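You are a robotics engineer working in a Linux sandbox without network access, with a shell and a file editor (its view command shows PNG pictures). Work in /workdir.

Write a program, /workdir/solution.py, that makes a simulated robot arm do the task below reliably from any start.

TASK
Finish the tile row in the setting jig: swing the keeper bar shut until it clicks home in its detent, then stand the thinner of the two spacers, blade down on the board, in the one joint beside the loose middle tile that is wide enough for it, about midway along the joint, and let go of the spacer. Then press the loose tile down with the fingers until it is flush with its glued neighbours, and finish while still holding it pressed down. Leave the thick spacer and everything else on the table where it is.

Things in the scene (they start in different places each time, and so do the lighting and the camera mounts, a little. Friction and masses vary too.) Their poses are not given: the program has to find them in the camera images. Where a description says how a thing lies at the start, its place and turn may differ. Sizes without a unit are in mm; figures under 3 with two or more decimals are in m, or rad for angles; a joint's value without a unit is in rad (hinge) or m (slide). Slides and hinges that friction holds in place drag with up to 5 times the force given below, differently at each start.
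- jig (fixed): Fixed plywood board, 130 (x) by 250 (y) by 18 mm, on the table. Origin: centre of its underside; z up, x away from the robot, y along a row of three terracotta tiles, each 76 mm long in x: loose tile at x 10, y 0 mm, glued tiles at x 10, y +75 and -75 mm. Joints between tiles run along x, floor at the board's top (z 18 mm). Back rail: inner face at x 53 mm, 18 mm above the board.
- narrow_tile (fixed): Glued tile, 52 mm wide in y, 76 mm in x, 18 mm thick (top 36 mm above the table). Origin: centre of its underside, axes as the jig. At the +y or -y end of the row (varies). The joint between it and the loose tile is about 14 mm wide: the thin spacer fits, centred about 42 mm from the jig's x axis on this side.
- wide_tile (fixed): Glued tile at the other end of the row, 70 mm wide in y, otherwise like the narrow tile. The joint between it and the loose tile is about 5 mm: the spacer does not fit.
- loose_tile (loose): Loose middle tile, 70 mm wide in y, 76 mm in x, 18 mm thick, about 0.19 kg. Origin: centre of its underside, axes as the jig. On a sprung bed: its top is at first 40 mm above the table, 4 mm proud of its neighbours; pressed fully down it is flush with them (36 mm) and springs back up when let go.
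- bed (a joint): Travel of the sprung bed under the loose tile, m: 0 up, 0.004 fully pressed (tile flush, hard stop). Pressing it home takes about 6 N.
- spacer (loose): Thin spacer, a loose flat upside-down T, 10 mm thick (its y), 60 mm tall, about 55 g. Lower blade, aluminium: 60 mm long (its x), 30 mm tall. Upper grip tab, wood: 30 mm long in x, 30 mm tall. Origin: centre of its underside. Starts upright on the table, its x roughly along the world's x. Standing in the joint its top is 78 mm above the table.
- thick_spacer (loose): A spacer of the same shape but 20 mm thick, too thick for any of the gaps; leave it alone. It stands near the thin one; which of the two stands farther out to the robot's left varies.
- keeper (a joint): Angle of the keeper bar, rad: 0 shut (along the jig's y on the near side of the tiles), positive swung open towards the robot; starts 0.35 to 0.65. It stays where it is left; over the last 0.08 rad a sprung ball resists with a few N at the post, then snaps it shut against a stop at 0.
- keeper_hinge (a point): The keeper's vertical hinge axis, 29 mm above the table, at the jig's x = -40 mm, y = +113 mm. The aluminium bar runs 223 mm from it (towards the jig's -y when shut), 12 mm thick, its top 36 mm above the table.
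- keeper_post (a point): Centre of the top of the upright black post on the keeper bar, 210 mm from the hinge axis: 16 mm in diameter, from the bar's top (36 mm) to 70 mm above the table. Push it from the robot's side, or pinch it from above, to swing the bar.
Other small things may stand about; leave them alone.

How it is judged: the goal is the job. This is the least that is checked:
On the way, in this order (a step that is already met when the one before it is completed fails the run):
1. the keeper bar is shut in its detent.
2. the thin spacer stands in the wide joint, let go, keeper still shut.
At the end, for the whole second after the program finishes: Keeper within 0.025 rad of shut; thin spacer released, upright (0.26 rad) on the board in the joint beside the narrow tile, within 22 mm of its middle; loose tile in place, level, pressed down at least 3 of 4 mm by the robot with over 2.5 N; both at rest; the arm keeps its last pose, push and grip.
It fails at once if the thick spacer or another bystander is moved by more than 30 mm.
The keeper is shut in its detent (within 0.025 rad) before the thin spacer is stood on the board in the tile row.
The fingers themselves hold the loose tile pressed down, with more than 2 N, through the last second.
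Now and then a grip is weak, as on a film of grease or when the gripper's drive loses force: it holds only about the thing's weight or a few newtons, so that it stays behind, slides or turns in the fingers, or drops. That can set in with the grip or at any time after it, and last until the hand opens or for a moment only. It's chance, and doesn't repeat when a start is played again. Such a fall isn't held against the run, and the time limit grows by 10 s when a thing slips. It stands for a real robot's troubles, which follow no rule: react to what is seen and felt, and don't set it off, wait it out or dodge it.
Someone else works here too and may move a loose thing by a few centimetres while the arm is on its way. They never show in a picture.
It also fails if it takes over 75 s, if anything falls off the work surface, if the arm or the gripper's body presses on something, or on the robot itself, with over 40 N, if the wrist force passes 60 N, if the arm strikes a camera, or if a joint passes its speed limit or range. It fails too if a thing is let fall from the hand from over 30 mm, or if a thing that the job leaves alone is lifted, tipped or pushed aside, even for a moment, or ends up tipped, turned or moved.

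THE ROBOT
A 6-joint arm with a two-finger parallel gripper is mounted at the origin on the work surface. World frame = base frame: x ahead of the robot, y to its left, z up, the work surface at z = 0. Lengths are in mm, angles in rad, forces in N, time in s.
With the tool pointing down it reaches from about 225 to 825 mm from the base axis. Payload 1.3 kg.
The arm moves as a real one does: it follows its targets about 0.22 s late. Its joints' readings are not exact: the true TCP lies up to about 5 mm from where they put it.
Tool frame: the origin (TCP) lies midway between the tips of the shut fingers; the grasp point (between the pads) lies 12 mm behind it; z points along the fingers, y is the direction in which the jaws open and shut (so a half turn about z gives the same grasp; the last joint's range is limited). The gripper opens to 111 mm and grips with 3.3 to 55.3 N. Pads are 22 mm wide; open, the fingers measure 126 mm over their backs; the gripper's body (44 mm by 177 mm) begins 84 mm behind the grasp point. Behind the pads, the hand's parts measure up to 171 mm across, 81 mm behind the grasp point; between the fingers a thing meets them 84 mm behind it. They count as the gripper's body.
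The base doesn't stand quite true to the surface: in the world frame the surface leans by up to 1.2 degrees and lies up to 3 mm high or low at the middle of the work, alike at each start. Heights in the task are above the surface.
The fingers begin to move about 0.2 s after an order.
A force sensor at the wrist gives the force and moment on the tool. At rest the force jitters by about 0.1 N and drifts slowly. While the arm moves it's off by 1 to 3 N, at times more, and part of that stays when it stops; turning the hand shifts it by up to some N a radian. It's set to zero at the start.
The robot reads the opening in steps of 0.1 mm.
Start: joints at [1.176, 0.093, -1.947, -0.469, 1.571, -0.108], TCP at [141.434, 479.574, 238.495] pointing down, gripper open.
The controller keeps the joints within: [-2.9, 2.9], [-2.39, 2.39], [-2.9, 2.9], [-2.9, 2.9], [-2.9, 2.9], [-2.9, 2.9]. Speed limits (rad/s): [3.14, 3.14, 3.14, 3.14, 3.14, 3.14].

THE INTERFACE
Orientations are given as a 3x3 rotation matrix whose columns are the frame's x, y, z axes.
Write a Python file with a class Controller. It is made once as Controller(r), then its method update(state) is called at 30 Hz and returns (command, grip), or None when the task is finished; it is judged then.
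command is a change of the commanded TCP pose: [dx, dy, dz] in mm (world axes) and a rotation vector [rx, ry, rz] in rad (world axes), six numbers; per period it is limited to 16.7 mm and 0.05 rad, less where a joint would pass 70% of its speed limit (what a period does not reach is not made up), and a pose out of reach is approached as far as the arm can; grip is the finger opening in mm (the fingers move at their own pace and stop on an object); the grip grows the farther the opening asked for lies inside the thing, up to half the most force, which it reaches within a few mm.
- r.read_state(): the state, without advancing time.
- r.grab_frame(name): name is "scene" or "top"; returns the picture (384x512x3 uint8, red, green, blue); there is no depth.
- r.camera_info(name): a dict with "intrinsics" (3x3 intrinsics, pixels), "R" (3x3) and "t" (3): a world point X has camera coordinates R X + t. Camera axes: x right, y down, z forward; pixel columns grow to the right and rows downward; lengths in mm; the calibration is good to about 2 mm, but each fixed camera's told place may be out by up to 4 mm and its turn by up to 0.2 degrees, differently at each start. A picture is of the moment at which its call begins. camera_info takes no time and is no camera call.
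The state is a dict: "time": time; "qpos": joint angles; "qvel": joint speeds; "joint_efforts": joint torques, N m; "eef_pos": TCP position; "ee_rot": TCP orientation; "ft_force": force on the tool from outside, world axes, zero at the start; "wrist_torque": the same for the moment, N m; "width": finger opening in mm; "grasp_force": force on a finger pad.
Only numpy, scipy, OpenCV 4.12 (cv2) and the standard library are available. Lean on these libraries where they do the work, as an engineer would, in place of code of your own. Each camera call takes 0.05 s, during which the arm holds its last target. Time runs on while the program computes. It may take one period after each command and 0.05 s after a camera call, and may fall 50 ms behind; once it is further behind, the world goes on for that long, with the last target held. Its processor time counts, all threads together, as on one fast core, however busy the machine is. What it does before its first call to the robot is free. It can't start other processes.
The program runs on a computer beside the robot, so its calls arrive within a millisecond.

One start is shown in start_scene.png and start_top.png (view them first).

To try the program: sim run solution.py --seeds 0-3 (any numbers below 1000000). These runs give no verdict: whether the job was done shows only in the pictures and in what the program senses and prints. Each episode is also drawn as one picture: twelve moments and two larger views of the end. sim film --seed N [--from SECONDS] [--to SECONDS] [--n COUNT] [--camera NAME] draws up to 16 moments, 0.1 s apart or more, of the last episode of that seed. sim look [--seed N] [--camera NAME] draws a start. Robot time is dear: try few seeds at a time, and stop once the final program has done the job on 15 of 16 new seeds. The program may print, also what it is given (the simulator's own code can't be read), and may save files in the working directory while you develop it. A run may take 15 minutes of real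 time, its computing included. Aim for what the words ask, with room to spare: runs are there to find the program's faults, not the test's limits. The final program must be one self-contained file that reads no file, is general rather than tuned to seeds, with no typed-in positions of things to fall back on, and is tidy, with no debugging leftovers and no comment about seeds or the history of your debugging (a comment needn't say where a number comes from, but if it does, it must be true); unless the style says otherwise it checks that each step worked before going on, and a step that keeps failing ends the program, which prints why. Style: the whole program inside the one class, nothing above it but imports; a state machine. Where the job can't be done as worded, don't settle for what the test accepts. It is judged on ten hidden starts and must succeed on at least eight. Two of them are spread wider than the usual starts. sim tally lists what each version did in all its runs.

View /workdir/start_scene.png

View /workdir/start_top.png

```bash
cd /workdir; ls -la; sim --help; sim run --help; sim look --help; sim film --help; nproc; python3 -c "import cv2,scipy,numpy;print(cv2.__version__,scipy.__version__,numpy.__version__)"
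```

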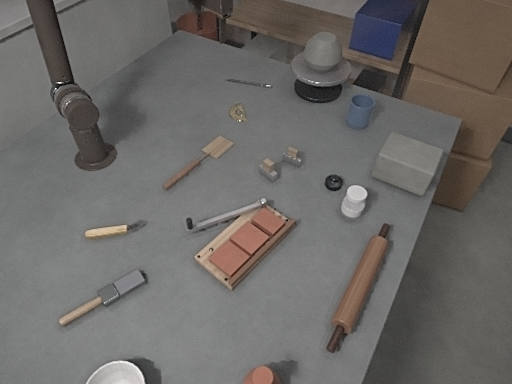

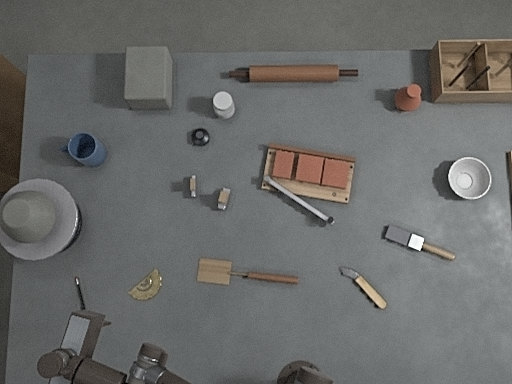

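```text
total 540
drwxr-xr-x  3 agent agent   4096 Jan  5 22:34 .
drwxr-xr-x 23 root  root    4096 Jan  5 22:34 ..
drwxr-xr-x  2 agent agent   4096 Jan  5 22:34 pics
-rw-r--r--  1 agent agent 257055 Jan  1  1970 start_scene.png
-rw-r--r--  1 agent agent 280199 Jan  1  1970 start_top.png
usage: sim [-h] {run,look,film,tally} ...

positional arguments:
  {run,look,film,tally}

options:
  -h, --help            show this help message and exit
usage: sim run [-h] [--seeds SEEDS] [--film] program

positional arguments:
  program

options:
  -h, --help     show this help message and exit
  --seeds SEEDS
  --film
usage: sim look [-h] [--seed SEED] [--camera CAMERA]

options:
  -h, --help       show this help message and exit
  --seed SEED
  --camera CAMERA
usage: sim film [-h] [--seed SEED] [--from START] [--to STOP] [--n N]
                [--camera CAMERA]

options:
  -h, --help       show this help message and exit
  --seed SEED
  --from START
  --to STOP
  --n N
  --camera CAMERA
4
4.12.0 1.16.1 2.3.5
```

```bash
cd /workdir; mkdir -p data; cat > grab.py <<'E'
import numpy as np, pickle, time, os
class Controller:
    def __init__(s,r): s.r=r
    def update(s,st):
        d={'st':st}
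        for c in ('scene','top'):
            d[c]=[s.r.grab_frame(c) for i in range(4)]; d[c+'_info']=s.r.camera_info(c)
        n=len(os.listdir('/workdir/data'))
        pickle.dump(d,open('/workdir/data/g%d_%d.pkl'%(n,int(d['top'][0].sum())%1000),'wb'))
        print(n,d['scene_info'],d['top_info'],st)
        return None
E
time sim run grab.py --seeds 0-1; ls data pics; time sim look --seed 2; sim tally
```

```text
seed 0: ran (1.7 s)
  peaks (forces smoothed over 0.04 s; joint_speed as a share of its limit): {'wrist_N': 0.03, 'joint_speed': 0.0}
  printed:
    0 {'intrinsics': array([[393.16917918,   0.        , 254.80653551],
           [  0.        , 393.16917918, 189.79606962],
           [  0.        ,   0.        ,   1.        ]]), 'R': array([[ 0.87576892,  0.48271856, -0.00340325],
           [ 0.37250004, -0.68025624, -0.63126473],
           [-0.30703829,  0.55157432, -0.77555997]]), 't': array([-494.48737874,  -98.10676188, 1253.782815  ])} {'intrinsics': array([[525.60883023,   0.        , 264.78554055],
           [  0.        , 525.60883023, 190.01477204],
           [  0.        ,   0.        ,   1.        ]]), 'R': array([[-0.00589625, -0.99989344,  0.01335437],
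           [-0.98367179,  0.00339735, -0.1799396 ],
           [ 0.17987506, -0.01419728, -0.98358701]]), 't': array([  69.1002209 ,  535.47878708, 1415.64280661])} {'time': 0.0, 'qpos': array([ 1.17361644,  0.09281955, -1.95406735, -0.4596428 ,  1.56703893,
           -0.10763998]), 'qvel': array([ 0.00171837, -0.00164665, -0.00391797, -0.0020091 , -0.00400146,
           -0.0001341 ]), 'joint_efforts': array([ 6.50515272e-02, -1.62660523e+01,  8.01964219e+00, -1.60383812e+00,
           -4.75179923e-04,  7.17469979e-03]), 'eef_pos': array([141.70667399, 474.47089758, 233.85619787]), 'ee_rot': array([[ 0.28545743,  0.95838701, -0.00289709],
           [ 0.95824491, -0.28546535, -0.01662005],
           [-0.01675546,  0.0019682 , -0.99985768]]), 'ft_force': array([0., 0., 0.]), 'wrist_torque': array([-7.52444737e-05, -1.05871378e-03,  6.40426978e-04]), 'grasp_force': 0.0, 'width': 111.15399999999998}
seed 1: ran (1.7 s)
  peaks (forces smoothed over 0.04 s; joint_speed as a share of its limit): {'wrist_N': 0.03, 'joint_speed': 0.0}
  printed:
    1 {'intrinsics': array([[393.16917918,   0.        , 254.80653551],
           [  0.        , 393.16917918, 189.79606962],
           [  0.        ,   0.        ,   1.        ]]), 'R': array([[ 0.88104737,  0.47302701,  0.0009923 ],
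           [ 0.35517424, -0.66014954, -0.66185636],
           [-0.31242087,  0.58347925, -0.74963002]]), 't': array([-498.45298122,  -85.10249503, 1240.62001672])} {'intrinsics': array([[525.60883023,   0.        , 264.78554055],
           [  0.        , 525.60883023, 190.01477204],
           [  0.        ,   0.        ,   1.        ]]), 'R': array([[-0.020272  , -0.99975114,  0.00931142],
           [-0.98250699,  0.01819618, -0.1853346 ],
           [ 0.18511905, -0.01290564, -0.98263136]]), 't': array([  88.26248009,  530.30765536, 1438.50366285])} {'time': 0.0, 'qpos': array([ 1.17363526,  0.0928368 , -1.9540936 , -0.45966154,  1.56704425,
           -0.10759019]), 'qvel': array([-0.00092919,  0.0002197 , -0.00335329, -0.00057501,  0.00336589,
            0.00320651]), 'joint_efforts': array([  0.06893427, -16.28953128,   8.02850396,  -1.6011791 ,
             0.01931043,   0.01668636]), 'eef_pos': array([141.69460315, 474.46915597, 233.83866971]), 'ee_rot': array([[ 0.28548695,  0.95837818, -0.00291126],
           [ 0.9582357 , -0.28549506, -0.01664088],
           [-0.0167794 ,  0.00196108, -0.99985729]]), 'ft_force': array([0., 0., 0.]), 'wrist_torque': array([0.0122711 , 0.00818026, 0.00462388]), 'grasp_force': 0.0, 'width': 111.15399999999998}
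2 run
data:
g0_166.pkl
g1_788.pkl

pics:
picture: /workdir/pics/look_1.png
version 1, grab.py: 2 runs, on seeds 0-1; peak wrist force 0 N, highest fall 0 mm, largest shift of a thing to be left alone 0 mm
The program as it stands hasn't run.

real	0m2.583s
user	0m0.019s
sys	0m0.005s

real	0m1.227s
user	0m0.018s
sys	0m0.005s
```

View /workdir/pics/look_1.png

```bash
cd /workdir; python3 -c "
import cv2,pickle,glob,numpy as np
print(cv2.imread('pics/look_1.png').shape)
rows=[]
for f in sorted(glob.glob('data/g*')):
    d=pickle.load(open(f,'rb'))
    r=[]
    for c in ('top','scene'):
        a=np.array(d[c],float); print(a.std(0,ddof=1).mean(), a.mean((1,2,3)))
        m=a.mean(0).astype(np.uint8)[:,:,::-1]
        m=m[110:270,160:380] if c=='top' else m[130:290,150:370]
        r.append(cv2.resize(m,None,fx=4,fy=4,interpolation=cv2.INTER_CUBIC))
        i=d[c+'_info']; print(-i['R'].T@i['t'])
    rows.append(np.hstack(r))
cv2.imwrite('v.png',np.vstack(rows))
"
```

View /workdir/v.png

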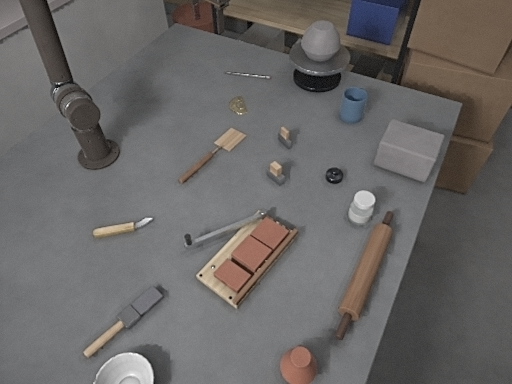

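```text
(384, 512, 3)
2.802710548450753 [107.18988376 107.18911404 107.19317118 107.1919437 ]
[ 272.50397789   87.37192832 1487.83892139]
1.7781825535412574 [105.26128642 105.25612556 105.25902981 105.25875007]
[ 854.56077887 -519.59390572  908.76955275]
2.915073371804959 [101.86901177 101.86804369 101.86809285 101.87582397]
[ 256.52580302   97.15574922 1510.98131542]
1.817358662736846 [106.52045017 106.51268344 106.51553345 106.52074687]
[ 856.98248187 -544.27468323  874.17499963]
```

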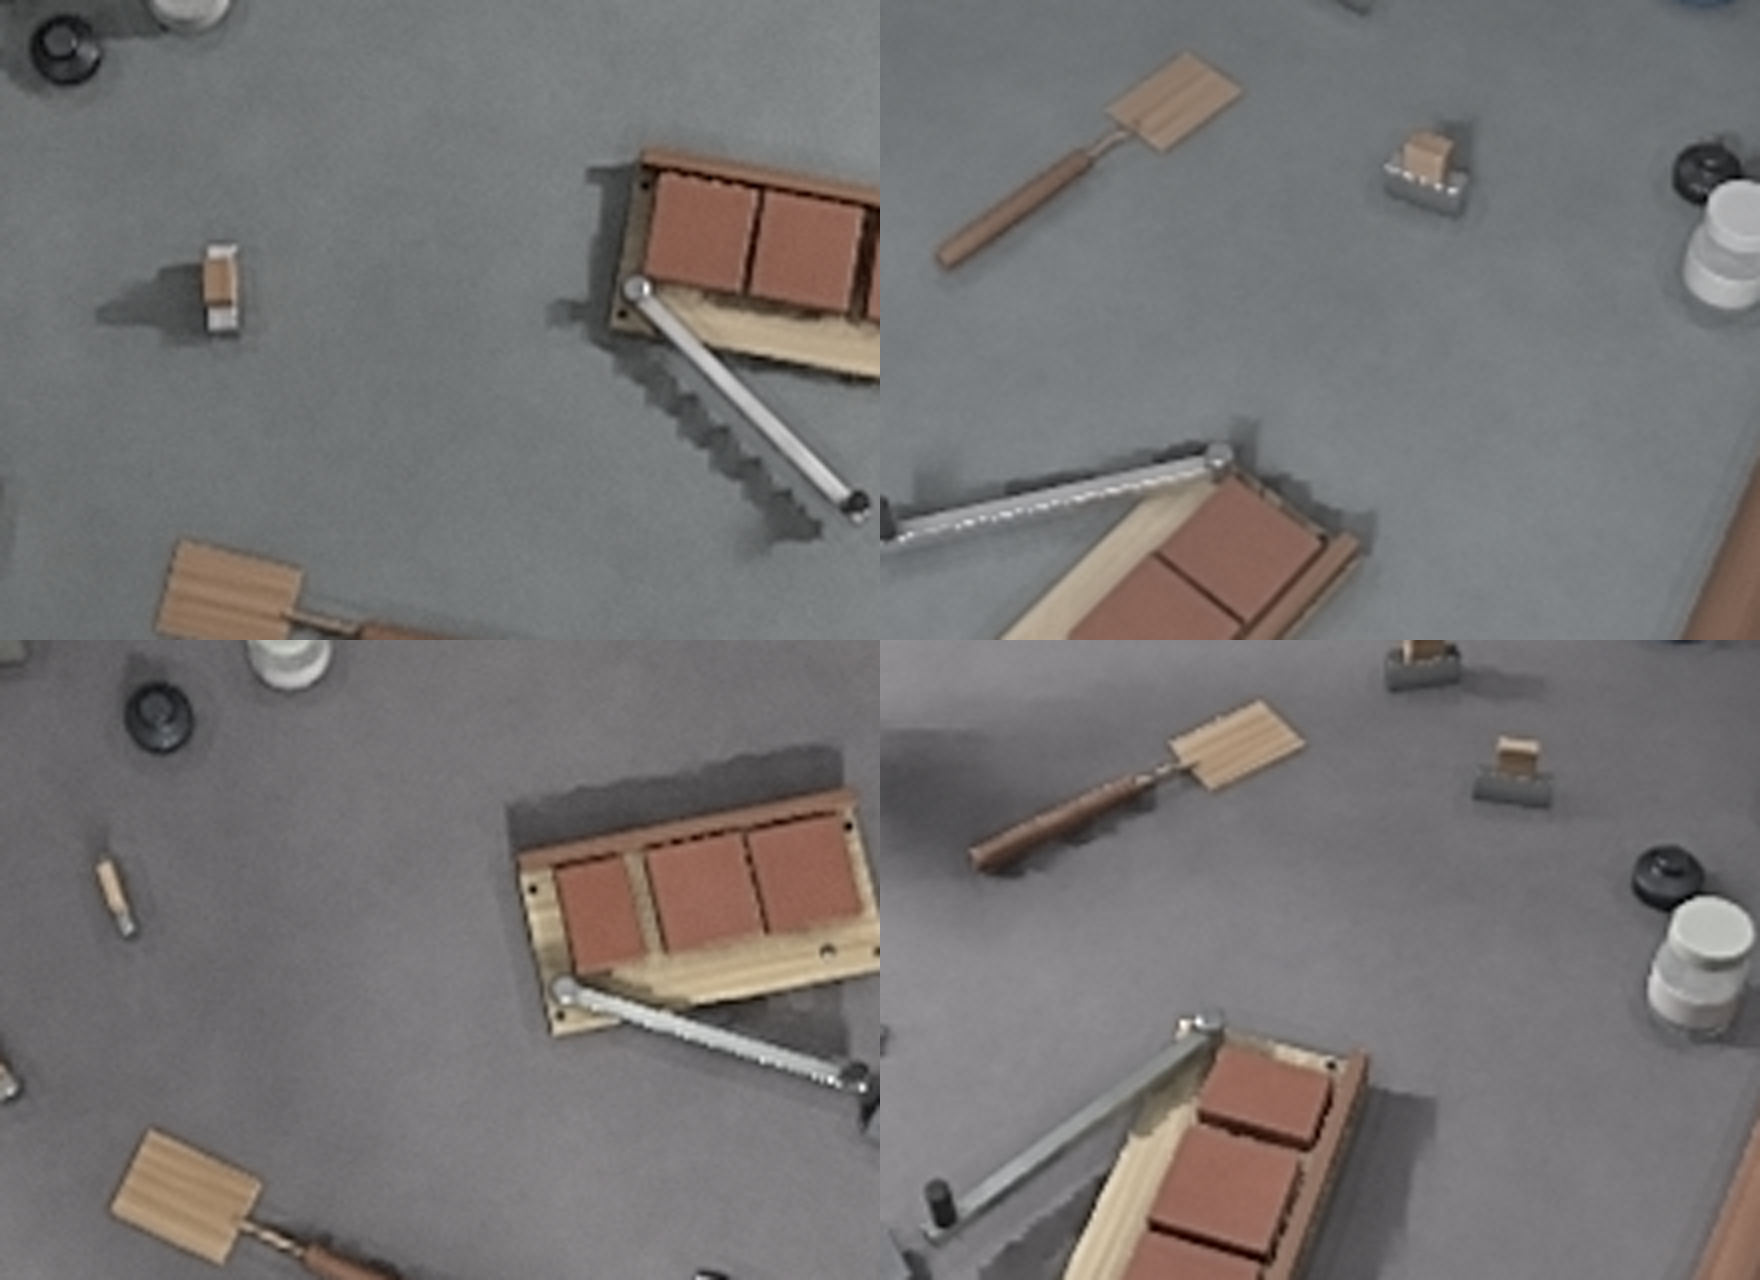

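```bash
cd /workdir; mkdir -p looks; for s in $(seq 0 23); do for c in top scene; do p=$(sim look --seed $s --camera $c | awk '{print $2}'); cp $p looks/${c}_$s.png; done; done; python3 -c "
import cv2,numpy as np
for c in ('top','scene'):
  cv2.imwrite('v_%s.png'%c,np.vstack([np.hstack([cv2.imread('looks/%s_%d.png'%(c,r*4+k))[60:330,40:470] for k in range(4)]) for r in range(6)]))
"
```

View /workdir/v_top.png

View /workdir/v_scene.png

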